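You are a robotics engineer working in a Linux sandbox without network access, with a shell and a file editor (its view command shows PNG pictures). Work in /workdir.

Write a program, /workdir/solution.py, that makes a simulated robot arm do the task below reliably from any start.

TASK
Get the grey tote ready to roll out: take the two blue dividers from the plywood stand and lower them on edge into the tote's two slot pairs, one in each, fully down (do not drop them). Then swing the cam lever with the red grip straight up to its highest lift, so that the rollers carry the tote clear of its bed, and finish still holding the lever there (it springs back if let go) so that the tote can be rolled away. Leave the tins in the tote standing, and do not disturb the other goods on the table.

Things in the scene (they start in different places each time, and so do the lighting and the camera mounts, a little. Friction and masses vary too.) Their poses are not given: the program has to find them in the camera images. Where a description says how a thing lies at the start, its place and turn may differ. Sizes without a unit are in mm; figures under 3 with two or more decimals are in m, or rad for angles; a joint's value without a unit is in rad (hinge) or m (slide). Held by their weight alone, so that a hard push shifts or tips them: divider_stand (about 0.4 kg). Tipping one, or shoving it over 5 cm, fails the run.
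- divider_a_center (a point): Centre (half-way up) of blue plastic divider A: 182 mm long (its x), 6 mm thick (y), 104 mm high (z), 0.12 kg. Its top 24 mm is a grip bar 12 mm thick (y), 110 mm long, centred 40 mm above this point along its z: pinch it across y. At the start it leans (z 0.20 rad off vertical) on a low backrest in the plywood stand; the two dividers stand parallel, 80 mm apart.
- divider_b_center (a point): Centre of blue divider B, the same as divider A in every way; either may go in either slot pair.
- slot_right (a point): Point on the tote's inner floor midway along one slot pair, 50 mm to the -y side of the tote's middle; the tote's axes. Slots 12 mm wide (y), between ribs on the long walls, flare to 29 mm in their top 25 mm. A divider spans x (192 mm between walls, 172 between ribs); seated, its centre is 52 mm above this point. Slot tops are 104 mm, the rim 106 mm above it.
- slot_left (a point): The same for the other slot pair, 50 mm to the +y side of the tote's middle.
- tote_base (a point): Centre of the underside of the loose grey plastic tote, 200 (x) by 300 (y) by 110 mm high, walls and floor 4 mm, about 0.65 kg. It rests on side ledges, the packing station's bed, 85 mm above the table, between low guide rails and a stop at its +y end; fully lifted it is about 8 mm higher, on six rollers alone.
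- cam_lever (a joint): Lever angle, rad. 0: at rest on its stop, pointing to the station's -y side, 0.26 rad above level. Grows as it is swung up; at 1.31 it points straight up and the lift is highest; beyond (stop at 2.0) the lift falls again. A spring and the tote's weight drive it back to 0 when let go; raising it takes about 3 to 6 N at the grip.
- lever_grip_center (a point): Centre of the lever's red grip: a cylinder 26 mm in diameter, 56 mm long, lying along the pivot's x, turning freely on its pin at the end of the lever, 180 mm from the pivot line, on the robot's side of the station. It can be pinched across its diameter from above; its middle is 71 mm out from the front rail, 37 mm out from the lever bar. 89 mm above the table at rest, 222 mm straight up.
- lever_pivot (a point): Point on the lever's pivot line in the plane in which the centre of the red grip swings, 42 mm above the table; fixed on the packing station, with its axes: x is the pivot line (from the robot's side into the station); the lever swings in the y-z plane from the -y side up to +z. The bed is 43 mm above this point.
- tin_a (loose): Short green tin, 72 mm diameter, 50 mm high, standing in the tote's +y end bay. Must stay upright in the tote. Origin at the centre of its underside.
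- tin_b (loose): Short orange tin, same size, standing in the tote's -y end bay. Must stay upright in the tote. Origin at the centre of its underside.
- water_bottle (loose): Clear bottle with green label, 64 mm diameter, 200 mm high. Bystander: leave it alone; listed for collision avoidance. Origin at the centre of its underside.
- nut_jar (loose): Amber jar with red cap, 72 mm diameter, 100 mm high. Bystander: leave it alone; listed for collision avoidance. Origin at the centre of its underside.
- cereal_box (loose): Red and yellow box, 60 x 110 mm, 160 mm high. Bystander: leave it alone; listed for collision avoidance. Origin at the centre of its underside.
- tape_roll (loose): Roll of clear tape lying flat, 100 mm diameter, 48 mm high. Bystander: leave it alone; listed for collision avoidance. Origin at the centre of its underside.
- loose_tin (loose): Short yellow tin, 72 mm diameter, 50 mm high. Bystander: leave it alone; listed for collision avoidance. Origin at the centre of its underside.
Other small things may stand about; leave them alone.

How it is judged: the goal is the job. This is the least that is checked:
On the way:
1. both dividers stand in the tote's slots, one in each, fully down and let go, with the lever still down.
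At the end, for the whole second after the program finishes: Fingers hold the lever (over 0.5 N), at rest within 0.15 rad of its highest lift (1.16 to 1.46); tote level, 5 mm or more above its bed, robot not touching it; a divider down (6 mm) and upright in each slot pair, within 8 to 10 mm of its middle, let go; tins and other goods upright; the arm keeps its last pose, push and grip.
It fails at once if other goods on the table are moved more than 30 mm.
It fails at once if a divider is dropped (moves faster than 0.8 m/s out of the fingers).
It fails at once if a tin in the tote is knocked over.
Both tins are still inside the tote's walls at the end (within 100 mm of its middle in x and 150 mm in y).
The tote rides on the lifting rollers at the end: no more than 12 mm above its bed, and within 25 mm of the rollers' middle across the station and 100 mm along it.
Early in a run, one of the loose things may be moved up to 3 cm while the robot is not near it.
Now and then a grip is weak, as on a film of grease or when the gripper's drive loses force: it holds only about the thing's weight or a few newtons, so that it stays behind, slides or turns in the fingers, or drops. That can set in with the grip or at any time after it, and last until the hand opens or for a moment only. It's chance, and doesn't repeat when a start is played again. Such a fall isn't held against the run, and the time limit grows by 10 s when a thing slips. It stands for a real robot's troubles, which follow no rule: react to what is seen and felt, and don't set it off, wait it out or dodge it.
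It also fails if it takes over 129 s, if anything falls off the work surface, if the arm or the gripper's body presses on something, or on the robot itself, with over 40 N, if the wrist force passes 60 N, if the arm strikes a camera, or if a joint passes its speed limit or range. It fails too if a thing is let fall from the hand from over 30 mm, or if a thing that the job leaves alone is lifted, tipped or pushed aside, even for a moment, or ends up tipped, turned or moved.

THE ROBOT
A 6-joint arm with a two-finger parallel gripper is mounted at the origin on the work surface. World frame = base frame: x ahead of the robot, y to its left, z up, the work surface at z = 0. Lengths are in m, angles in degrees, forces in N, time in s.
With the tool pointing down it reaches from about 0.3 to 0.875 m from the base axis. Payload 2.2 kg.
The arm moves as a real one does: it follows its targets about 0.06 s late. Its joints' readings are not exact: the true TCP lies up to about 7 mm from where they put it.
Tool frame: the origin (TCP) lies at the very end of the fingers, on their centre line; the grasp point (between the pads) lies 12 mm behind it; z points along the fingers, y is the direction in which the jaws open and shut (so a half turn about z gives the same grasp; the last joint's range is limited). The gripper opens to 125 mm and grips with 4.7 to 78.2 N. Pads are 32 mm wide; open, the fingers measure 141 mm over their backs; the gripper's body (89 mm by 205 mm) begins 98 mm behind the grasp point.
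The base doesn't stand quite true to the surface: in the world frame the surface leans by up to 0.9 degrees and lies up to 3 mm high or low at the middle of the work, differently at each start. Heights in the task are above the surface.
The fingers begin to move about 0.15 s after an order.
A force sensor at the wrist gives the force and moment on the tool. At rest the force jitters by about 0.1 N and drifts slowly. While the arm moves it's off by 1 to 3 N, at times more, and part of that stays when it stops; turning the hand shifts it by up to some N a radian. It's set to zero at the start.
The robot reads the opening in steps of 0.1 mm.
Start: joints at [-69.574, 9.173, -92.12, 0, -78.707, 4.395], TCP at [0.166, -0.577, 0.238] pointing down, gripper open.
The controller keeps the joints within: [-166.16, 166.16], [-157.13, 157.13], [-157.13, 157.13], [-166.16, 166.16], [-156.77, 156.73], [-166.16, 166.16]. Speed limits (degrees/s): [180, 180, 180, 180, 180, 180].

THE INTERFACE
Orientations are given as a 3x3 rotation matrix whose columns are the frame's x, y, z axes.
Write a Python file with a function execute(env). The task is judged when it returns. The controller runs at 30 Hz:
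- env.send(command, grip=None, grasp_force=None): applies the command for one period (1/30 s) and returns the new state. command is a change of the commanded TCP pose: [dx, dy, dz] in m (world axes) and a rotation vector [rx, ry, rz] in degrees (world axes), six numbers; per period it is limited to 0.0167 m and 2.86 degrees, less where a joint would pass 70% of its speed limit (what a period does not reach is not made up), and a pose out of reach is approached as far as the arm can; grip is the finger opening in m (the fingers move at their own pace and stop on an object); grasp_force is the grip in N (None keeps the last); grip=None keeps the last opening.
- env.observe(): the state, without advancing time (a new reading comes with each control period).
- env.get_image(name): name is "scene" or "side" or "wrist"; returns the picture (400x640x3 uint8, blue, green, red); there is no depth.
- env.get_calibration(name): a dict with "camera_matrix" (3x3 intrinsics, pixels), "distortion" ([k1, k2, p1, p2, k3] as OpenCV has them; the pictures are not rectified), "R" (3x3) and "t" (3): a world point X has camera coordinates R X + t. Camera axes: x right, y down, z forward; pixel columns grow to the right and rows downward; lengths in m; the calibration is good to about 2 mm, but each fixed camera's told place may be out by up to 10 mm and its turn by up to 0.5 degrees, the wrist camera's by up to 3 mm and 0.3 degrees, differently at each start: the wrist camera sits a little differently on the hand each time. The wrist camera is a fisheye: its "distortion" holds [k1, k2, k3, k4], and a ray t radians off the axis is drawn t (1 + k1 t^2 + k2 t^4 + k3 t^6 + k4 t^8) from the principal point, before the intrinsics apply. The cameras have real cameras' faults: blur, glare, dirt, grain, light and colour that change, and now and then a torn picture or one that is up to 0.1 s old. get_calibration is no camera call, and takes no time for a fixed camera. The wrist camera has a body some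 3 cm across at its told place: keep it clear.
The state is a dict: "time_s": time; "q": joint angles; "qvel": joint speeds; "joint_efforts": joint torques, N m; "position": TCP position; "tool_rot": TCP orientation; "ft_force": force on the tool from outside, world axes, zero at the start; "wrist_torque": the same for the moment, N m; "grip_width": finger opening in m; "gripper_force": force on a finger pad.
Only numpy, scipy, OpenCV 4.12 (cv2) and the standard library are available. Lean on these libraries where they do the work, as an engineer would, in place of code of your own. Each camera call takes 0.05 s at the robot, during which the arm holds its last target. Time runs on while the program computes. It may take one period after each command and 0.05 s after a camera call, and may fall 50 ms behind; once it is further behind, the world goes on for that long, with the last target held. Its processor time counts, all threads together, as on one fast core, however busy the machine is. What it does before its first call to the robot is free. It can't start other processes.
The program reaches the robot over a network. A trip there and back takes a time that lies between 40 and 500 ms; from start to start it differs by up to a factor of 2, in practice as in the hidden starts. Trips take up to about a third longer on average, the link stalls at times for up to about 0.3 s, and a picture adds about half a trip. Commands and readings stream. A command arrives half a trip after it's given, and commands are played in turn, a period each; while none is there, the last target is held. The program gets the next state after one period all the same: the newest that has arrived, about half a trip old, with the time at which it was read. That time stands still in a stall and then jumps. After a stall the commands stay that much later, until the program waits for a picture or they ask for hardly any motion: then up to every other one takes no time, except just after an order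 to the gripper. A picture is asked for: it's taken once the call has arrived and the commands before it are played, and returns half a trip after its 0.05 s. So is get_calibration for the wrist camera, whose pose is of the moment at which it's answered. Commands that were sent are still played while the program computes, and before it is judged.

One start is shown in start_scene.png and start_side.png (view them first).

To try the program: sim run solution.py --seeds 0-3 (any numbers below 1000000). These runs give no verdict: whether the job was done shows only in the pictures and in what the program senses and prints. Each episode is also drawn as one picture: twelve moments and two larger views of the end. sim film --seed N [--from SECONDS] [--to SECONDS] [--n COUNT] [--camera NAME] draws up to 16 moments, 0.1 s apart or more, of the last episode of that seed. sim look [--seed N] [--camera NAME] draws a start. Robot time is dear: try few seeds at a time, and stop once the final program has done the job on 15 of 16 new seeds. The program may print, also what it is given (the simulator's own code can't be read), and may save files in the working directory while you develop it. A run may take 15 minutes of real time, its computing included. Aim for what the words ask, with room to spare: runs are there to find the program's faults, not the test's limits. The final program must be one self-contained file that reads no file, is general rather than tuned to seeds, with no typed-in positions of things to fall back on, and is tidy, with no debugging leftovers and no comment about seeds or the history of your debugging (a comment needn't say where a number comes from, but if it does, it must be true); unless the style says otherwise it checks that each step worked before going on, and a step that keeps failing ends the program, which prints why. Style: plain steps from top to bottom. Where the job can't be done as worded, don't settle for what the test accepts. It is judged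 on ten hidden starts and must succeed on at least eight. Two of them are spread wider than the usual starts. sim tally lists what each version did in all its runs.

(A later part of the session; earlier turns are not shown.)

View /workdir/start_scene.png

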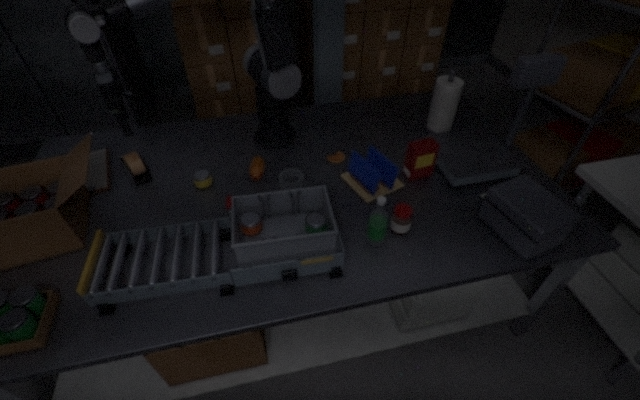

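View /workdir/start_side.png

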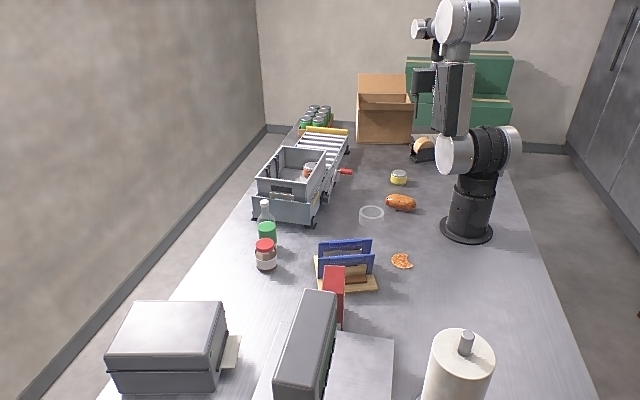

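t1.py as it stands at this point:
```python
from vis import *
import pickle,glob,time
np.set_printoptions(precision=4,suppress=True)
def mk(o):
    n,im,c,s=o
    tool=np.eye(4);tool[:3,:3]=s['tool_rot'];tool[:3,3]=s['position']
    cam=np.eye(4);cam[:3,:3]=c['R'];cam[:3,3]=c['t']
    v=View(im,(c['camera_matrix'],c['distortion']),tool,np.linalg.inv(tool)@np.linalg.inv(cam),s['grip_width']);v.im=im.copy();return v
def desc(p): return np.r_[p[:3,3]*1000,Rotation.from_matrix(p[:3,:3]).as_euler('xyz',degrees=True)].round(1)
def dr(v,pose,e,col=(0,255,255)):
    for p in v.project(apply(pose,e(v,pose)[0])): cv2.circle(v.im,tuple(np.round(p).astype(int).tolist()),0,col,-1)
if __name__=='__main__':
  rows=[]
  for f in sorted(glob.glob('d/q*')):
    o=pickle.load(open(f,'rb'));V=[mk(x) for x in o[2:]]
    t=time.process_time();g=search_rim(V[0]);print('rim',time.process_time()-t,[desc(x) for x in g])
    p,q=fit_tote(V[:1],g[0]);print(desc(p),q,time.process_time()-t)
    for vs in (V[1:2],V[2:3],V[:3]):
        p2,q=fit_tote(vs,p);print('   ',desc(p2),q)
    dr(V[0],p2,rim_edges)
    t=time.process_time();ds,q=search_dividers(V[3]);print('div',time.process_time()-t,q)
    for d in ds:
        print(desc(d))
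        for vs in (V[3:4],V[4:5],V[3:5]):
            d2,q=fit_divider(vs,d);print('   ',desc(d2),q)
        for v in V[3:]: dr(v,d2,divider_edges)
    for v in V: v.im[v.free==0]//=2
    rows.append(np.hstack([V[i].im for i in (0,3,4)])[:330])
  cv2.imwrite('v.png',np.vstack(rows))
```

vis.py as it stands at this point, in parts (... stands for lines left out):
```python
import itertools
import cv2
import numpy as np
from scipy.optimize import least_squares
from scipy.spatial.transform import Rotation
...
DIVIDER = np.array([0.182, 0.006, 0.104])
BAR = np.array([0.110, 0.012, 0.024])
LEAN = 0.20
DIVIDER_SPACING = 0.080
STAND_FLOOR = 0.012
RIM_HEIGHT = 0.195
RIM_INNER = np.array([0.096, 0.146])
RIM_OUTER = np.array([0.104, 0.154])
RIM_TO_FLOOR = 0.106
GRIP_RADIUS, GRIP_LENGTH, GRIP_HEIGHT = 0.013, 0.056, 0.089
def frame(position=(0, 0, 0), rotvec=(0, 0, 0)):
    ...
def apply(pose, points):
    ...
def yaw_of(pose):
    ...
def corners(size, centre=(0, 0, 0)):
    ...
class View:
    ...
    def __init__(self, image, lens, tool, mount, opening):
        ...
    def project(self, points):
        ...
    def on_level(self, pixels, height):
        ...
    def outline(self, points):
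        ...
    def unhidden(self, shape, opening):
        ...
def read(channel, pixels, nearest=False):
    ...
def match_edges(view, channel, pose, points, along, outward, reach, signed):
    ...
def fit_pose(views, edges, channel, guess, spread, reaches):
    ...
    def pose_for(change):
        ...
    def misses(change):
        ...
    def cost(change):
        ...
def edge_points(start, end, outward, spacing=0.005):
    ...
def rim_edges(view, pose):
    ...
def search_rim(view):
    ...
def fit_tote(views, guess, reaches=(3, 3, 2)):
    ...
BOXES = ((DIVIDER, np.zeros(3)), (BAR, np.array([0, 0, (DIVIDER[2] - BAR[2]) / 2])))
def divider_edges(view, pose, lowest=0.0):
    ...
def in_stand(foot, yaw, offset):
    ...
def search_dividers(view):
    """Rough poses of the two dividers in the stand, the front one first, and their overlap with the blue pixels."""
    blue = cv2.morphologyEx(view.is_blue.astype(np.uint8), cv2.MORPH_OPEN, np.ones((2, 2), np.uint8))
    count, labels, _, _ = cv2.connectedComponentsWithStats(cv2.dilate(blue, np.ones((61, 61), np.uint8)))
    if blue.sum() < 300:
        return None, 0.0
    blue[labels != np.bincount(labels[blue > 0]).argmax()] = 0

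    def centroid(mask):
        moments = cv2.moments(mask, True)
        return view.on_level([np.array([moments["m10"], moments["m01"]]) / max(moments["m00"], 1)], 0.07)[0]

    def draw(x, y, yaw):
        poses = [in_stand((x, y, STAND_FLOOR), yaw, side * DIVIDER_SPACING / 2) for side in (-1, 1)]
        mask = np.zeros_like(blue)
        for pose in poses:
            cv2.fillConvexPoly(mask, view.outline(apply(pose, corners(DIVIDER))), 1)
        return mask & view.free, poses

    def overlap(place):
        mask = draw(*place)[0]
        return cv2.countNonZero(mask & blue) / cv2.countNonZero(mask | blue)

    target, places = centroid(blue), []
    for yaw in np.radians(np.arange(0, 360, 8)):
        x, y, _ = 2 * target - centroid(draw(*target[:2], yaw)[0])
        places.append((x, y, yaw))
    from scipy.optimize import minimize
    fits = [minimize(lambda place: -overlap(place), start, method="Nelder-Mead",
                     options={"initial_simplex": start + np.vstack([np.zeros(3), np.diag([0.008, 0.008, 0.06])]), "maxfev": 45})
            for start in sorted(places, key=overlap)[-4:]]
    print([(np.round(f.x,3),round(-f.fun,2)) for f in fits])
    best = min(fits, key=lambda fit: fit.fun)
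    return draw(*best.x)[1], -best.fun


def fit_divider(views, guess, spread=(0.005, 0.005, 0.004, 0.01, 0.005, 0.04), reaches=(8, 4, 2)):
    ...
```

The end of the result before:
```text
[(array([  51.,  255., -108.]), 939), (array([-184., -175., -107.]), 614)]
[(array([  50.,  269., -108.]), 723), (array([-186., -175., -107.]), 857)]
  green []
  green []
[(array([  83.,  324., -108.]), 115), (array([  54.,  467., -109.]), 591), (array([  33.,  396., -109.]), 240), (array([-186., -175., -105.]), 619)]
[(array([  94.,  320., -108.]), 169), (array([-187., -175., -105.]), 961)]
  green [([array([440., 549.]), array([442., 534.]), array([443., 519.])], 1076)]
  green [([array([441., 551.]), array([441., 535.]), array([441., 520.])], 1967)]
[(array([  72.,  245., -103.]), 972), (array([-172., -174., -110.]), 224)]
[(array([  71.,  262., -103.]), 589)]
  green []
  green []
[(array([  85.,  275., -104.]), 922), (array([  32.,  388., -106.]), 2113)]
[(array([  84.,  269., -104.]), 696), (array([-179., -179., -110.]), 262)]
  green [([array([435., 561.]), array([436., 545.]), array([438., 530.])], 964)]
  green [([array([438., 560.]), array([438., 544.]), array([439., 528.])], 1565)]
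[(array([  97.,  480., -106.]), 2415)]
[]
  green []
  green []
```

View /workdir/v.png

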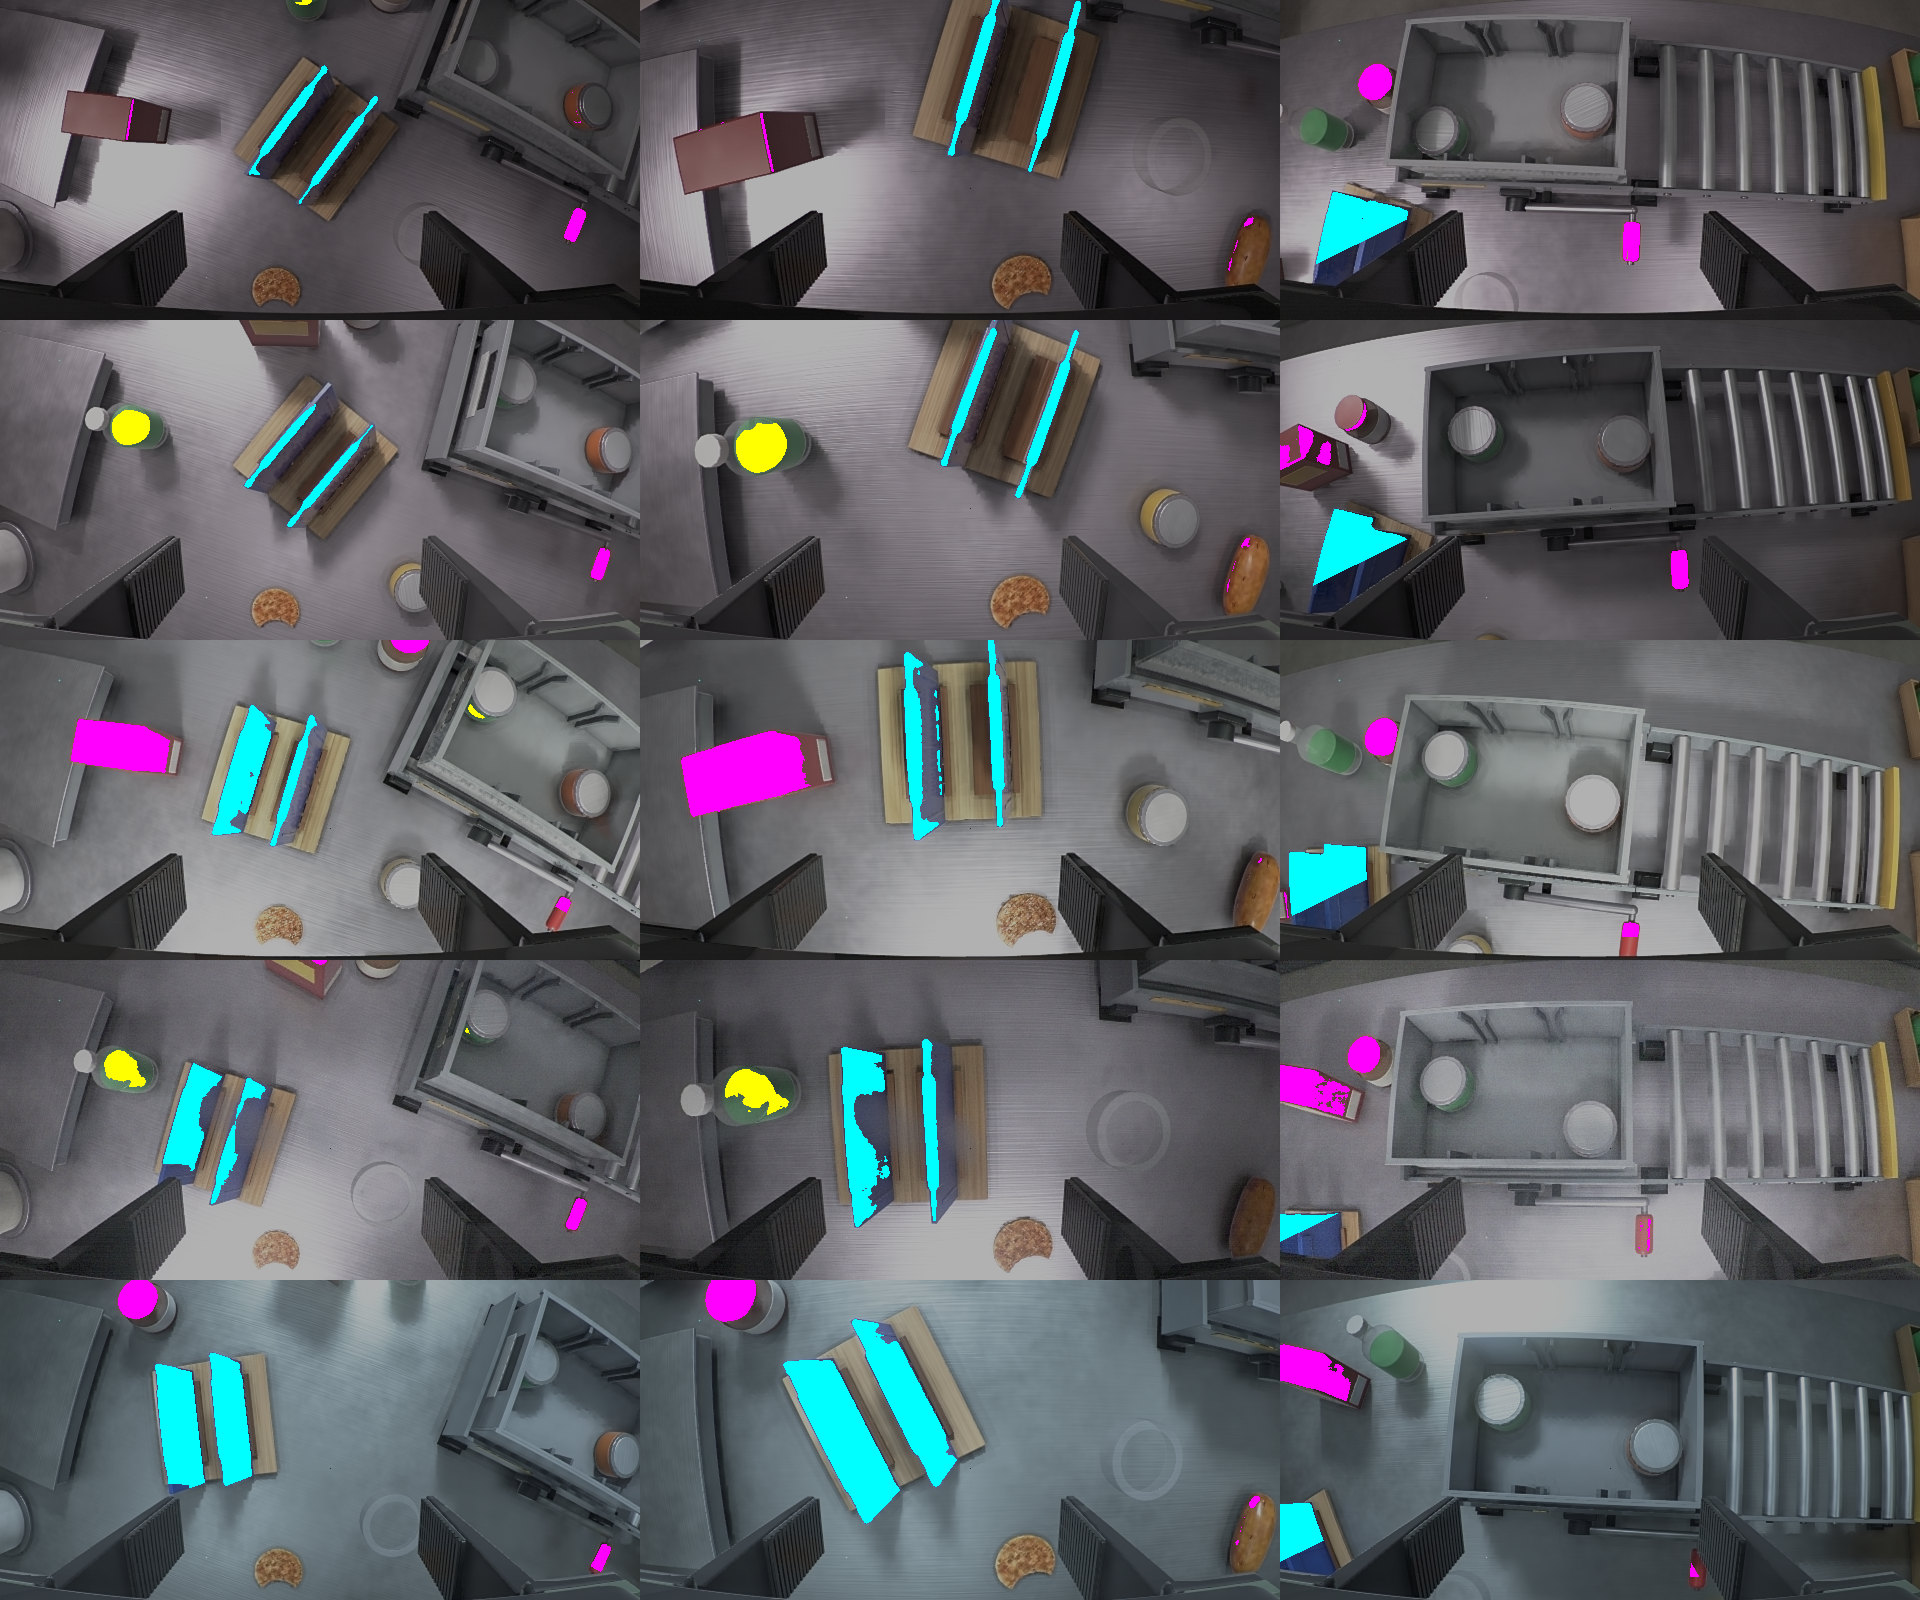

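```bash
cd /workdir; cat > solution.py <<'E'
"""Put both dividers into the tote's slots, then raise the cam lever and hold it up.

Everything is located with the wrist camera, by fitting the things' known edges to the pictures.
The same camera sees the held divider and its slot, so errors of the arm and the mount mostly cancel.
Poses are 4x4 matrices; lengths are in m, angles in rad and forces in N.
"""
import itertools

import cv2
import numpy as np
from numpy.linalg import inv, norm
from scipy.optimize import least_squares, minimize
from scipy.spatial.transform import Rotation

cv2.setNumThreads(1)

# Dividers. Frame: at the centre.
DIVIDER = np.array([0.182, 0.006, 0.104])
BAR = np.array([0.110, 0.012, 0.024])
HALF_HEIGHT = DIVIDER[2] / 2
LEAN = 0.20
DIVIDER_SPACING = 0.080
STAND_FLOOR = 0.010

# Tote. Frame: in the middle of the rim.
RIM_HEIGHT = 0.195
RIM_INNER = np.array([0.096, 0.146])
RIM_OUTER = np.array([0.104, 0.154])
RIM_TO_FLOOR = 0.106
SLOTS = (-0.050, 0.050)

# Lever. Its angles here are above level.
LEVER_LENGTH = 0.180
LEVER_REST = 0.26
GRIP_RADIUS = 0.013
GRIP_FROM_TOTE = (-0.185, -0.175, 0.089 - RIM_HEIGHT)

# Bottle: the one bystander tall enough to meet the gripper's body. Slices are (height, radius).
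BOTTLE_LABEL_HEIGHT = 0.11
BOTTLE_SLICES = ((0.16, 0.032), (0.18, 0.025), (0.20, 0.018))

# Hand.
RATE = 30
BODY_HALF = np.array([0.0445, 0.1025])
BODY_START = 0.110
TRAVEL_HEIGHT = 0.32
DIVIDER_FORCE = 25.0
LEVER_FORCE = 25.0
TRIES = 4


class Failure(Exception):
    """A step that did not work, even when repeated."""


# ---------------------------------------------------------------- geometry

def frame(position=(0, 0, 0), rotvec=(0, 0, 0)):
    pose = np.eye(4)
    pose[:3, :3] = Rotation.from_rotvec(rotvec).as_matrix()
    pose[:3, 3] = position
    return pose


POINT_DOWN = frame(rotvec=(np.pi, 0, 0))


def apply(pose, points):
    return np.asarray(points) @ pose[:3, :3].T + pose[:3, 3]


def turn_of(pose):
    return Rotation.from_matrix(pose[:3, :3]).as_rotvec()


def yaw_of(pose):
    return np.arctan2(pose[1, 0], pose[0, 0])


def raised(pose, height):
    return frame((0, 0, height)) @ pose


def at_height(pose, height):
    return raised(pose, height - pose[2, 3])


def facing_out(pose):
    """The pose of a symmetric thing, with its x axis pointing away from the robot."""
    return pose if pose[:2, 0] @ pose[:2, 3] > 0 else pose @ frame(rotvec=(0, 0, np.pi))


def corners(size, centre=(0, 0, 0)):
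    return np.array(list(itertools.product((-0.5, 0.5), repeat=3))) * size + centre


# ---------------------------------------------------------------- pictures

class View:
    """A wrist picture: its camera pose, its colour channels and the part that the hand does not hide."""

    def __init__(self, image, lens, tool, mount, opening):
        self.matrix, self.distortion = lens
        self.tool = tool
        self.camera = tool @ mount
        self.to_camera = inv(self.camera)
        self.free = self.unhidden(image.shape[:2], opening)
        colour = cv2.GaussianBlur(image.astype(np.float32), (0, 0), 0.7)
        sample = colour[::4, ::4][self.free[::4, ::4] > 0] + 1
        tint = np.median(sample / sample.mean(axis=1, keepdims=True), axis=0)
        colour *= (100 / tint / np.median(sample)).astype(np.float32)
        blue, green, red = cv2.split(colour)
        self.grey = np.log((blue + green + red) / 3 + 10)
        self.blue = (blue - red) / 100
        self.red = (red - green) / 100
        blue, green, red = cv2.split(cv2.GaussianBlur(colour, (0, 0), 1.0))
        self.is_blue = self.free & (blue > 1.12 * red + 5) & (blue > 1.12 * green + 5)
        self.is_red = self.free & (red > 1.25 * green + 8) & (red - green > 2.5 * (green - blue))
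        self.is_green = self.free & (green > 1.2 * red + 5) & (green > 1.1 * blue + 4)

    def project(self, points):
        local = apply(self.to_camera, points)
        flat = local[:, :2] / np.maximum(local[:, 2:], 1e-3)
        return cv2.fisheye.distortPoints(flat[None], self.matrix, self.distortion)[0]

    def on_level(self, pixel, height):
        """Where the ray through a pixel meets a level plane."""
        flat = cv2.fisheye.undistortPoints(np.array([[pixel]], float), self.matrix, self.distortion)[0, 0]
        ray = self.camera[:3, :3] @ np.r_[flat, 1]
        return self.camera[:3, 3] + ray * (height - self.camera[2, 3]) / ray[2]

    def outline(self, points):
        return cv2.convexHull(np.round(self.project(points)).astype(np.int32))

    def unhidden(self, shape, opening):
        hand = np.zeros(shape, np.uint8)
        hand[310:] = 1
        for side in (-1, 1):
            finger = [(x, side * (opening / 2 + y), z) for x in (-0.016, 0.016)
                      for y, z in ((0, 0), (0.008, 0), (0, -0.11), (0.03, -0.11))]
            cv2.fillConvexPoly(hand, self.outline(apply(self.tool, finger)), 1)
        return cv2.erode(1 - hand, np.ones((17, 17), np.uint8))

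    def blobs(self, mask, height, least_area):
        """The centres of a mask's patches, placed on a level plane."""
        contours, _ = cv2.findContours(mask, cv2.RETR_EXTERNAL, cv2.CHAIN_APPROX_SIMPLE)
        return [self.on_level(cv2.minAreaRect(contour)[0], height)
                for contour in contours if cv2.contourArea(contour) > least_area]


def read(channel, pixels, method=cv2.INTER_LINEAR):
    """Picture values at a grid of pixel positions; zero outside the picture."""
    return cv2.remap(channel, pixels.astype(np.float32), None, method)


def edge_points(start, end, outward, spacing=0.005):
    """Rows of: a point on an edge, the edge's direction, the way out of the body."""
    start, end = np.array(start, float), np.array(end, float)
    length = norm(end - start)
    count = max(int(length / spacing), 3)
    points = start + (np.arange(count)[:, None] + 0.5) / count * (end - start)
    return np.hstack([points, np.tile((end - start) / length, (count, 1)), np.tile(outward, (count, 1))])


def match_edges(view, channel, pose, edges, reach):
    """Search the picture across each model edge point, up to reach pixels each way.

    Returns the points that found an edge, the pixels and normals found, and the number of points in sight.
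    """
    points, along, outward = np.hsplit(edges, 3)
    pixels = view.project(apply(pose, points))
    tangent = view.project(apply(pose, points + 0.001 * along)) - pixels
    tangent /= norm(tangent, axis=1, keepdims=True) + 1e-9
    normal = tangent[:, ::-1] * (1, -1)
    away = view.project(apply(pose, points + 0.001 * outward)) - pixels
    normal[np.sum(normal * away, axis=1) < 0] *= -1
    steps = np.arange(-reach - 1, reach + 1.01, 0.5)
    lines = pixels[:, None] + steps[:, None] * normal[:, None]
    in_sight = read(view.free, lines, cv2.INTER_NEAREST).all(axis=1)
    profile = np.mean([read(getattr(view, channel), lines + k * tangent[:, None]) for k in (-1.5, 0, 1.5)], axis=0)
    fall, steps = profile[:, :-2] - profile[:, 2:], steps[1:-1]
    if channel == "grey":  # a grey thing may be lighter or darker than its background
        fall = np.abs(fall)
    peaks = (fall[:, 1:-1] >= fall[:, :-2]) & (fall[:, 1:-1] > fall[:, 2:])
    merit = peaks * fall[:, 1:-1] * np.exp(-0.5 * (steps[1:-1] / reach) ** 2)
    best = merit.argmax(axis=1) + 1
    before, top, after = (fall[np.arange(len(points)), best + k] for k in (-1, 0, 1))
    offset = steps[best] + 0.25 * (after - before) / np.maximum(2 * top - before - after, 1e-6)
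    found = in_sight & (merit.max(axis=1) > 0.015)
    return points[found], (pixels + offset[:, None] * normal)[found], normal[found], in_sight.sum()


def fit_pose(view, model, channel, guess, spread, reaches):
    """Refine a pose until the model's edges lie on those in the picture.

    spread is the doubt in the guess, along and about its own axes.
    Returns the pose and the share of the edge points in sight that agree with it.
    """
    def pose_for(change):
        return guess @ frame(*np.split(change * spread, 2))

    def misses(change):
        return np.sum((view.project(apply(pose_for(change), points)) - pixels) * normal, axis=1)

    def cost(change):
        return np.r_[0.5 * np.arcsinh(misses(change) / 0.5), 0.7 * change]

    change = np.zeros(6)
    for reach in reaches:
        pose = pose_for(change)
        points, pixels, normal, in_sight = match_edges(view, channel, pose, model(view, pose), reach)
        if len(points) < 12:
            return guess, 0.0
        change = least_squares(cost, change, max_nfev=10, xtol=1e-3).x
    return pose_for(change), np.sum(np.abs(misses(change)) < 1.2) / in_sight


# ---------------------------------------------------------------- seeing the tote

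def rim_edges(view, pose):
    rows = []
    for (x, y), side in itertools.product((RIM_INNER, RIM_OUTER), (-1, 1)):
        rows.append(edge_points((side * x, -y, 0), (side * x, y, 0), (side, 0, 0)))
        rows.append(edge_points((-x, side * y, 0), (x, side * y, 0), (0, side, 0)))
    return np.vstack(rows)


def fit_tote(view, guess):
    return fit_pose(view, rim_edges, "grey", guess, (0.004, 0.004, 0.004, 0.005, 0.005, 0.02), (4, 3, 3, 2))


def search_tote(view):
    """Find the rim as four light bands in a top view at its height. Returns the pose and its fit."""
    cell, count = 0.002, 440
    middle = view.on_level((320, 150), RIM_HEIGHT)
    axis = (np.arange(count) - (count - 1) / 2) * cell
    x, y = np.meshgrid(axis, axis)
    pixels = view.project(middle + np.c_[x.ravel(), y.ravel(), np.zeros(x.size)]).reshape(count, count, 2)
    top = read(view.grey, pixels)
    top[read(view.free, pixels, cv2.INTER_NEAREST) == 0] = np.nan
    half_x, half_y = np.round((RIM_INNER + RIM_OUTER) / 2 / cell).astype(int)
    found = []
    for degrees in range(-44, 45, 2):
        turn = cv2.getRotationMatrix2D(((count - 1) / 2,) * 2, degrees, 1)
        turned = cv2.warpAffine(top, turn, (count, count), borderValue=np.nan)
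        score = 1
        for across, box, half in ((1, (1, 2 * half_y), half_x), (0, (2 * half_x, 1), half_y)):
            rise = np.nan_to_num(np.roll(turned, -1, across) - np.roll(turned, 1, across)).clip(-0.08, 0.08)
            ridge = np.roll(rise, 2, across) - np.roll(rise, -2, across)
            band = cv2.blur(ridge + 0.5 * np.abs(ridge), box).clip(0) + 0.005
            score = score * np.roll(band, half, across) * np.roll(band, -half, across)
        _, best, _, (column, row) = cv2.minMaxLoc(score)
        found.append((best, frame(middle, (0, 0, np.radians(degrees))) @ frame((axis[column], axis[row], 0))))
    found.sort(key=lambda item: -item[0])
    return max((fit_tote(view, pose) for _, pose in found[:4]), key=lambda fit: fit[1])


def seat_of(tote, slot):
    return tote @ frame((0, slot, HALF_HEIGHT - RIM_TO_FLOOR))


# ---------------------------------------------------------------- seeing the dividers

def divider_edges(view, pose):
    """The outline of the plate and its grip bar, without the lower middle, which the stand may hide."""
    boxes = ((DIVIDER, np.zeros(3)), (BAR, np.array([0, 0, HALF_HEIGHT - BAR[2] / 2])))
    eye = apply(inv(pose), view.camera[:3, 3])
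    rows = []
    for (size, centre), other in zip(boxes, boxes[::-1]):
        cover = view.outline(apply(pose, corners(*other)))
        for axis, sign_a, sign_b in itertools.product(range(3), (-1, 1), (-1, 1)):
            along, face_a, face_b = np.roll(np.eye(3), -axis, axis=0) * [[1], [sign_a], [sign_b]]
            middle = centre + (face_a + face_b) * size / 2
            if ((eye - middle) @ face_a > 0) == ((eye - middle) @ face_b > 0):
                continue
            edge = edge_points(middle - along * size / 2, middle + along * size / 2, face_a + face_b,
                               0.001 if axis == 1 else 0.004)
            clear = [cv2.pointPolygonTest(cover, tuple(pixel), True) <= 1
                     for pixel in view.project(apply(pose, edge[:, :3]))]
            rows.append(edge[np.array(clear) & (edge[:, 2] > -0.035)])
    return np.vstack(rows)


def fit_divider(view, guess):
    return fit_pose(view, divider_edges, "blue", guess, (0.006, 0.005, 0.004, 0.02, 0.01, 0.04), (16, 8, 4, 2))


def fit_held_divider(view, held):
    """The divider's pose in the tool frame; it can slide and turn only in the plane of the pads."""
    pose, share = fit_pose(view, divider_edges, "blue", view.tool @ held,
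                           (0.004, 0.003, 0.005, 0.002, 0.01, 0.003), (10, 6, 3, 2))
    return inv(view.tool) @ pose, share


def search_stand(views):
    """Match the leaning pair to the blue pixels. Returns their poses, the front one first, and the overlap."""
    masks = []
    for view in views:
        blue = cv2.morphologyEx(view.is_blue, cv2.MORPH_OPEN, np.ones((3, 3), np.uint8))
        if blue.sum() < 300:
            return None, 0.0
        _, groups = cv2.connectedComponents(cv2.dilate(blue, np.ones((61, 61), np.uint8)))
        masks.append(blue & (groups == np.bincount(groups[blue > 0]).argmax()))

    def poses_for(place):
        stand = frame((*place[:2], STAND_FLOOR), (0, 0, place[2]))
        return [stand @ frame((0, side * DIVIDER_SPACING / 2, 0), (-LEAN, 0, 0)) @ frame((0, 0, HALF_HEIGHT))
                for side in (-1, 1)]

    def mismatch(place):
        both = either = 0
        for view, blue in zip(views, masks):
            drawn = np.zeros_like(blue)
            for pose in poses_for(place):
                cv2.fillConvexPoly(drawn, view.outline(apply(pose, corners(DIVIDER))), 1)
            both += cv2.countNonZero(drawn & blue)
            either += cv2.countNonZero(drawn & view.free | blue)
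        return 1 - both / either

    def refine(start):
        simplex = start + np.vstack([np.zeros(3), np.diag([0.012, 0.012, 0.08])])
        return minimize(mismatch, start, method="Nelder-Mead", options={"initial_simplex": simplex, "maxfev": 60})

    middle = views[-1].on_level(np.argwhere(masks[-1]).mean(axis=0)[::-1], 0.07)
    starts = [np.array([middle[0] + 0.012 * np.sin(yaw), middle[1] - 0.012 * np.cos(yaw), yaw])
              for yaw in np.radians(np.arange(0, 360, 10))]
    best = min(map(refine, sorted(starts, key=mismatch)[:6]), key=lambda fit: fit.fun)
    return [facing_out(pose) for pose in poses_for(best.x)], 1 - best.fun


# ---------------------------------------------------------------- seeing the lever's grip

def grip_edges(view, pose):
    """The two straight sides of the cylinder."""
    eye = apply(inv(pose), view.camera[:3, 3])
    side = np.array([0, eye[2], -eye[1]]) / norm(eye[1:])
    return np.vstack([edge_points(way * GRIP_RADIUS - (0.022, 0, 0), way * GRIP_RADIUS + (0.022, 0, 0), way, 0.002)
                      for way in (side, -side)])


def fit_grip(view, guess):
    patches = [centre for centre in view.blobs(view.is_red, guess[2, 3], 800) if norm(centre - guess[:3, 3]) < 0.04]
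    if not patches:
        return guess, 0.0
    start = frame(min(patches, key=lambda centre: norm(centre - guess[:3, 3])), turn_of(guess))
    return fit_pose(view, grip_edges, "red", start, (0.0001, 0.003, 0.0003, 0.0001, 0.0001, 0.02), (8, 4, 3))


# ---------------------------------------------------------------- the robot

class Robot:
    def __init__(self, env):
        self.env = env
        self.state = env.observe()
        self.target = self.pose
        self.lens = self.mount = None

    @property
    def pose(self):
        return frame(self.state["position"], Rotation.from_matrix(self.state["tool_rot"]).as_rotvec())

    @property
    def force(self):
        return np.array(self.state["ft_force"])

    @property
    def opening(self):
        return self.state["grip_width"]

    def step(self, pose, **gripper):
        """Make pose the target for one control period."""
        turn = np.degrees(turn_of(pose @ inv(self.target)))
        self.state = self.env.send(np.r_[pose[:3, 3] - self.target[:3, 3], turn], **gripper)
        self.target = pose

    def wait(self, seconds):
        for _ in range(round(seconds * RATE)):
            self.step(self.target)

    def settle(self, seconds=0.15):
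        """Wait until the commands are played and the readings show it: the camera's answer is a round trip."""
        self.wait(seconds)
        self.env.get_calibration("wrist")
        self.wait(1 / RATE)

    def move(self, goal, speed=0.25, stop=lambda: False):
        """Move smoothly in a straight line at a mean speed. Returns False if stop() cut the move short."""
        start = self.target
        shift, turn = goal[:3, 3] - start[:3, 3], turn_of(goal @ inv(start))
        seconds = max(norm(shift) / speed, norm(turn) / 0.7, np.sqrt(6 * norm(shift) / 1.2), 0.1)
        for share in np.linspace(0, 1, int(seconds * RATE) + 2)[1:]:
            share = share * share * (3 - 2 * share)
            pose = frame(rotvec=share * turn) @ start
            pose[:3, 3] = start[:3, 3] + share * shift
            self.step(pose)
            if stop():
                return False
        return True

    def travel(self, goal):
        """Go to a pose over the top of everything on the table."""
        if norm(goal[:2, 3] - self.target[:2, 3]) > 0.06:
            if self.target[2, 3] < TRAVEL_HEIGHT - 0.04:
                self.move(at_height(self.target, TRAVEL_HEIGHT - 0.04))
            self.move(at_height(goal, max(goal[2, 3], TRAVEL_HEIGHT - 0.04)))
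        self.move(goal)

    def open(self, width):
        self.step(self.target, grip=width)

    def close(self, thickness, force):
        """Close the fingers gently on something. Returns whether they hold a thing of this thickness."""
        for width in np.arange(self.opening, thickness - 0.002, -0.002):
            self.step(self.target, grip=width, grasp_force=force)
        self.step(self.target, grip=0.0, grasp_force=force)
        self.settle(0.5)
        return self.holds(thickness)

    def holds(self, thickness):
        return abs(self.opening - thickness) < 0.004

    def look(self):
        """Take a wrist picture at rest, in free space."""
        self.wait(0.35)
        if self.mount is None:
            self.wait(0.3)
            told = self.env.get_calibration("wrist")
            self.wait(1 / RATE)
            self.lens = np.array(told["camera_matrix"], float), np.array(told["distortion"], float)
            self.mount = inv(self.pose) @ inv(frame(told["t"], Rotation.from_matrix(told["R"]).as_rotvec()))
        image = self.env.get_image("wrist")
        self.wait(1 / RATE)
        self.target = self.pose
        return View(image, self.lens, self.pose, self.mount, self.opening)

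    def find(self, fit, guess, least=0.6):
        """Fit a model to a new picture, taking another if it fits badly. Returns the pose or None, and the view."""
        for _ in range(2):
            view = self.look()
            pose, share = fit(view, guess)
            if share >= least:
                return pose, view
        return None, view


# ---------------------------------------------------------------- steps: survey

def lookout(bearing, radius):
    """A high pose from which the camera looks straight down on a wide part of the table."""
    position = (radius * np.cos(bearing), radius * np.sin(bearing), 0.47)
    return frame(position, (0, 0, bearing / 2)) @ POINT_DOWN @ frame(rotvec=(0, 0.22, 0))


def survey_tote(robot):
    for bearing, radius in ((-0.15, 0.54), (-0.15, 0.62), (-0.45, 0.54), (0.15, 0.48)):
        robot.move(lookout(bearing, radius), 0.3)
        tote, share = search_tote(robot.look())
        if share > 0.65:
            return tote
    raise Failure("the tote is not to be seen")


def survey_dividers(robot):
    """Two viewpoints are needed to tell which way the dividers lean."""
    views = []
    for bearing, radius in ((0.25, 0.46), (0.7, 0.52), (1.0, 0.46), (0.5, 0.58), (-0.2, 0.42), (-0.7, 0.5)):
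        robot.move(lookout(bearing, radius), 0.3)
        views.append(robot.look())
        if len(views) > 1:
            dividers, overlap = search_stand(views[-2:])
            if overlap > 0.5:
                return dividers
    raise Failure("the dividers are not to be seen")


# ---------------------------------------------------------------- steps: dividers

def pinch_pose(divider, depth):
    """The tool pose with the fingertips depth below the divider's top edge."""
    return divider @ frame((0, 0, HALF_HEIGHT - depth)) @ POINT_DOWN


def inspect_divider(robot, guess):
    """Look along the divider's plane from above. Returns its pose or None, and the view."""
    robot.open(0.075)
    robot.travel(pinch_pose(guess, -0.11))
    return robot.find(fit_divider, guess)


def body_clearance(tool, bottles):
    """The least distance from the gripper's body to any of the bottles."""
    gaps = [np.inf]
    for bottle, (height, radius) in itertools.product(bottles, BOTTLE_SLICES):
        local = apply(inv(tool), (*bottle[:2], height))
        beside = norm((np.abs(local[:2]) - BODY_HALF).clip(0)) - radius
        gaps.append(max(beside, local[2] + BODY_START))
    return min(gaps)


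def plan_pinch(divider, bottles):
    """Choose how to pinch: in line with the divider, or more upright and less deep if a bottle is in the way.

    In that case the closing fingers tip the divider up on its lower edge.
    Returns the tool pose, the opening and the pose that the divider will have in the tool frame.
    """
    lean = -np.arcsin(divider[2, 1])
    for share, depth in ((1.0, 0.028), (0.4, 0.022), (0.0, 0.016)):
        righting = (1 - share) * lean
        gripped = divider @ frame((0, 0, -HALF_HEIGHT), (righting, 0, 0)) @ frame((0, 0, HALF_HEIGHT))
        tool = pinch_pose(gripped, depth)
        if body_clearance(tool, bottles) > 0.015:
            break
    return tool, 0.040 + 2 * DIVIDER[2] * abs(righting), inv(tool) @ gripped


def pick_divider(robot, divider, view):
    """Pinch the divider and lift it a little. Returns its pose in the tool frame, or None if the grip failed."""
    tool, opening, held = plan_pinch(divider, view.blobs(view.is_green, BOTTLE_LABEL_HEIGHT, 1200))
    robot.open(opening)
    robot.move(tool @ frame((0, 0, -0.05)))
    idle = robot.force
    if robot.move(tool, 0.06, stop=lambda: norm(robot.force - idle) > 10) and robot.close(BAR[1], DIVIDER_FORCE):
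        robot.move(raised(tool, 0.012), 0.03)
        seen, _ = robot.find(fit_held_divider, held)
        if seen is not None and robot.holds(BAR[1]) and seen[2, 3] - held[2, 3] < 0.006:
            # The fingers have centred the divider, so any offset across them is the camera mount's.
            robot.mount = frame((0, -seen[1, 3], 0)) @ robot.mount
            return frame((0, -seen[1, 3], 0)) @ seen
        robot.move(tool, 0.03)
    robot.open(opening)
    robot.settle(0.5)
    robot.move(tool @ frame((0, 0, -0.05)))
    return None


def lower_into_slot(robot, seat, held):
    """Lower the held divider until it stands on the tote's floor. Returns False if it is caught on the way."""
    def tool_at(height):
        return seat @ frame((0, 0, height)) @ inv(held)

    def caught():
        return norm(robot.force - idle) > 7

    robot.move(tool_at(RIM_TO_FLOOR + 0.006), 0.05)
    idle = robot.force
    if not (robot.move(tool_at(RIM_TO_FLOOR - 0.010), 0.015, caught) and robot.move(tool_at(0.005), 0.05, caught)):
        return False
    robot.settle()
    if caught():
        return False
    idle = robot.force
    for height in np.arange(0.003, -0.008, -0.0015):
        robot.move(tool_at(height))
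        robot.settle()
        if robot.force[2] - idle[2] > 2:
            break
    return True


def place_divider(robot, tote, slot, held):
    """Carry the held divider to a slot pair, lower it in and let go. Returns the tote's pose, newly measured."""
    robot.move(at_height(robot.target, TRAVEL_HEIGHT), 0.15)
    for _ in range(TRIES):
        if not robot.holds(BAR[1]):
            break
        robot.move(seat_of(tote, slot) @ frame((0, 0, RIM_TO_FLOOR + 0.025)) @ inv(held))
        seen, view = robot.find(fit_tote, tote)
        if seen is None:
            raise Failure("the tote is no longer where it was")
        tote = seen
        seen, share = fit_held_divider(view, held)
        if share > 0.6:
            held = seen
        if robot.holds(BAR[1]) and lower_into_slot(robot, seat_of(tote, slot), held):
            break
    else:
        raise Failure("the divider keeps catching on its way into the slots")
    robot.open(0.05)
    robot.settle(0.4)
    return tote


def is_seated(divider, tote, slot):
    error = inv(seat_of(tote, slot)) @ divider
    return np.all(np.abs(error[:3, 3]) < (0.008, 0.006, 0.005)) and error[2, 2] > np.cos(0.1)


def fill_slot(robot, divider, tote, slot):
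    """Move one divider from the stand into a slot pair. Returns the tote's pose, newly measured."""
    stand = divider
    divider, view = inspect_divider(robot, stand)
    for _ in range(TRIES):
        if divider is None:
            raise Failure("the divider is neither in the stand nor in its slots")
        held = pick_divider(robot, divider, view)
        if held is None:
            divider, view = inspect_divider(robot, divider)
            continue
        tote = place_divider(robot, tote, slot, held)
        divider, view = inspect_divider(robot, seat_of(tote, slot))
        if divider is None:
            divider, view = inspect_divider(robot, stand)
        elif is_seated(divider, fit_tote(view, tote)[0], slot):
            return tote
    raise Failure("the divider could not be seated")


# ---------------------------------------------------------------- steps: lever

def swing_lever(robot, station):
    """Take the pinched grip along its arc to straight up. Returns whether the fingers kept hold of it."""
    start = robot.target
    for share in np.linspace(0, 1, 5 * RATE):
        angle = LEVER_REST + (np.pi / 2 - LEVER_REST) * share * share * (3 - 2 * share)
        arc = LEVER_LENGTH * np.array([0, np.cos(LEVER_REST) - np.cos(angle), np.sin(angle) - np.sin(LEVER_REST)])
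        robot.step(frame(station[:3, :3] @ arc) @ start)
        if not robot.holds(2 * GRIP_RADIUS):
            return False
    robot.settle(1.0)
    return robot.holds(2 * GRIP_RADIUS)


def raise_lever(robot, tote):
    guess = tote @ frame(GRIP_FROM_TOTE)
    for _ in range(TRIES):
        robot.open(0.07)
        robot.travel(guess @ frame((0, 0, 0.10)) @ POINT_DOWN)
        grip, _ = robot.find(fit_grip, guess)
        if grip is None:
            continue
        tool = grip @ frame((0, 0, -0.018)) @ POINT_DOWN
        robot.move(raised(tool, 0.05))
        robot.move(tool, 0.06)
        if robot.close(2 * GRIP_RADIUS, LEVER_FORCE) and swing_lever(robot, grip):
            return
    raise Failure("the lever could not be raised and held")


def execute(env):
    robot = Robot(env)
    try:
        tote = survey_tote(robot)
        dividers = survey_dividers(robot)
        for divider, slot in zip(dividers, SLOTS):
            tote = fill_slot(robot, divider, tote, slot)
        raise_lever(robot, tote)
        print("Done: both dividers are seated and the lever is held up.")
    except Failure as reason:
        print(f"Stopped: {reason}.")
E
cat > tail.py <<'E'

# ======== development logging
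import pickle as _pk, time as _tm
_execute=execute; _L={'states':[],'views':[],'ev':[]}; _E=[None]
def _d(p):
    if isinstance(p,np.ndarray) and p.shape==(4,4):
        return ' '.join('%.1f'%v for v in np.r_[p[:3,3]*1000,Rotation.from_matrix(p[:3,:3]).as_euler('xyz',degrees=True)])
    if isinstance(p,(tuple,list)): return ' | '.join(_d(x) for x in p)
    if isinstance(p,float): return '%.3f'%p
    if isinstance(p,View): return ''
    return str(p)
def _wrap(name):
    f=globals().get(name)
    if f is None: return
    def g(*a,**k):
        r=f(*a,**k); t=_E[0].observe()['time_s']
        _L['ev'].append('%5.1f v%d %s: %s'%(t,len(_L['views'])-1,name,_d(r)))
        if name.startswith('fit_') and _L['views']: _L['views'][-1]['fits'].append((name,r[0]))
        return r
    globals()[name]=g
for _n in 'search_tote search_stand fit_tote fit_divider fit_held_divider fit_grip plan_pinch pick_divider lower_into_slot is_seated swing_lever body_clearance search_fallen take_lever'.split(): _wrap(_n)
_vi=View.__init__
def _vinit(self,*a):
    _L['views'].append({'a':a,'t':_E[0].observe()['time_s'],'fits':[]}); _vi(self,*a)
View.__init__=_vinit
_st=Robot.step
def _step(self,pose,**k):
    _st(self,pose,**k); s=self.state
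    _L['states'].append(np.r_[s['time_s'],s['position'],pose[:3,3],s['ft_force'],s['grip_width'],s['gripper_force'],s['wrist_torque']])
Robot.step=_step
def execute(env):
    _E[0]=env
    try: _execute(env)
    finally:
        n='r/%d.pkl'%(int(_tm.time()*100)%100000000)
        _pk.dump(_L,open(n,'wb')); print(n)
E
mkdir -p r; cat > go.sh <<'E'
cat solution.py $2 tail.py > dev.py; sim run dev.py --seeds $1
E
cat > an.py <<'E'
import sys,pickle,glob,numpy as np,cv2
import solution as S
f=sys.argv[1] if len(sys.argv)>1 else sorted(glob.glob('r/*'))[-1]
L=pickle.load(open(f,'rb'));print('\n'.join(L['ev']))
ims=[]
for i,v in enumerate(L['views']):
    V=S.View(*v['a']);im=v['a'][0].copy()
    for n,p in v['fits']:
        m={'fit_tote':S.rim_edges,'fit_grip':S.grip_edges}.get(n,S.divider_edges)
        if 'held' in n:p=V.tool@p
        for q in V.project(S.apply(p,m(V,p)[:,:3])): cv2.circle(im,tuple(np.round(q).astype(int).tolist()),0,(0,255,255),-1)
    cv2.putText(im,'%d t=%.1f'%(i,v['t']),(5,325),0,.6,(255,255,255),1);ims.append(im[:330])
while len(ims)%3: ims.append(ims[0]*0)
cv2.imwrite('v.png',np.vstack([np.hstack(ims[i:i+3]) for i in range(0,len(ims),3)]))
s=np.array(L['states']);W=1800;im=np.full((900,W,3),255,np.uint8);T=s[-1,0]
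def pl(y,y0,sc,c): cv2.polylines(im,[np.c_[s[:,0]/T*W,y0-y*sc].astype(np.int32)],False,c,1)
for t in range(0,int(T),5): cv2.line(im,(int(t/T*W),0),(int(t/T*W),900),(220,)*3);cv2.putText(im,str(t),(int(t/T*W),12),0,.4,(0,0,0))
for k in range(-30,31,10): cv2.line(im,(0,250-k*7),(W,250-k*7),(220,)*3);cv2.putText(im,str(k),(0,250-k*7),0,.4,(0,0,0))
for i,c in enumerate([(0,0,255),(0,160,0),(255,0,0)]): pl(s[:,7+i],250,7,c)
pl(s[:,3],890,800,(0,0,0));pl(s[:,10],890,3000,(255,0,255));pl(s[:,11],890,4,(0,140,255))
cv2.imwrite('v2.png',im)
E
cat > t3.py <<'E'
from solution import *
import pickle,glob,time
from t1 import desc
def mk(o):
    n,im,c,s=o
    tool=np.eye(4);tool[:3,:3]=s['tool_rot'];tool[:3,3]=s['position']
    cam=np.eye(4);cam[:3,:3]=c['R'];cam[:3,3]=c['t']
    v=View(im,(c['camera_matrix'],c['distortion']),tool,np.linalg.inv(tool)@np.linalg.inv(cam),s['grip_width']);v.im=im.copy();return v
for f in sorted(glob.glob('d/q*')):
    o=pickle.load(open(f,'rb'));V=[mk(x) for x in o[2:]]
    p,q=search_tote(V[0]);print(desc(p),q)
    g,q=fit_grip(V[1],p@frame(GRIP_FROM_TOTE));print(desc(inv(p)@g),q)
    t=time.time();ds,q=search_stand(V[3:]);print([desc(d) for d in ds],q,time.time()-t)
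    for d in ds: e,q=fit_divider(V[4],d);print(desc(e),q)
    print(V[4].blobs(V[4].is_green,.11,1200))
E
python3 t3.py
```

```text
[701.9 -16.4 186.    0.8   0.7  -2.8] 0.946969696969697
[-187.7 -175.  -106.1    0.     0.     0.1] 0.75
[array([472.1, 223.6,  61. , -11.5,   0. , -15.7]), array([493.7, 300.6,  61. , -11.5,   0. , -15.7])] 0.5080368430558064 0.12174320220947266
[476.8 219.2  53.6 -11.3  -0.2 -16.1] 0.9833333333333333
[490.4 299.1  55.8 -11.5   1.  -16.4] 1.0
[]
[670.6 -64.8 188.8   0.1  -0.1   3.5] 0.9645569620253165
[-187.7 -175.7 -106.1   -0.     0.     0.1] 0.9772727272727273
[array([472.6, 227.1,  61. , -11.5,   0. , -19.6]), array([499.4, 302.4,  61. , -11.5,   0. , -19.6])] 0.47046825115289104 0.12440299987792969
[468.2 227.   54.5 -10.7  -0.  -19.5] 1.0
[499.  300.3  57.7 -11.6   0.5 -19.3] 0.8987341772151899
[array([0.4459, 0.5237, 0.11  ])]
[624.6 -19.6 189.6  -0.1   0.7  -6.4] 0.936986301369863
[-185. -175. -106.   -0.    0.   -0.] 0.0
[array([457.6, 286.2,  61. , -11.5,   0. ,   3.2]), array([453.1, 366.1,  61. , -11.5,   0. ,   3.2])] 0.8112307315879619 0.1242525577545166
[464.3 284.3  55.4 -11.5   0.5   2.8] 0.8
[451.3 363.8  56.9 -11.9   0.9   2.8] 1.0
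[]
[656.9 -20.9 192.    0.1   0.8  -0.4] 0.8935064935064935
[-185. -175. -106.   -0.    0.   -0.] 0.0
[array([389. , 346.3,  61. , -11.5,   0. ,   2. ]), array([386.2, 426.2,  61. , -11.5,   0. ,   2. ])] 0.8676597253888636 0.12243199348449707
[390.3 342.8  63.5 -11.2   1.1   2.2] 1.0
[385.1 422.6  64.1 -11.5   1.1   2.1] 1.0
[array([0.4342, 0.5351, 0.11  ])]
[ 632.7 -101.8  188.9    0.4    0.3   -2.6] 0.9727520435967303
[-185. -175. -106.    0.    0.    0.] 0.0
[array([439.3, 382.4,  61. , -11.5,   0. ,  26.3]), array([403.9, 454.1,  61. , -11.5,   0. ,  26.3])] 0.9506642971989506 0.1251814365386963
[441.5 381.6  60.9 -11.2   0.1  26.2] 1.0
[403.9 451.9  61.7 -11.2   0.1  26.3] 1.0
[]
```

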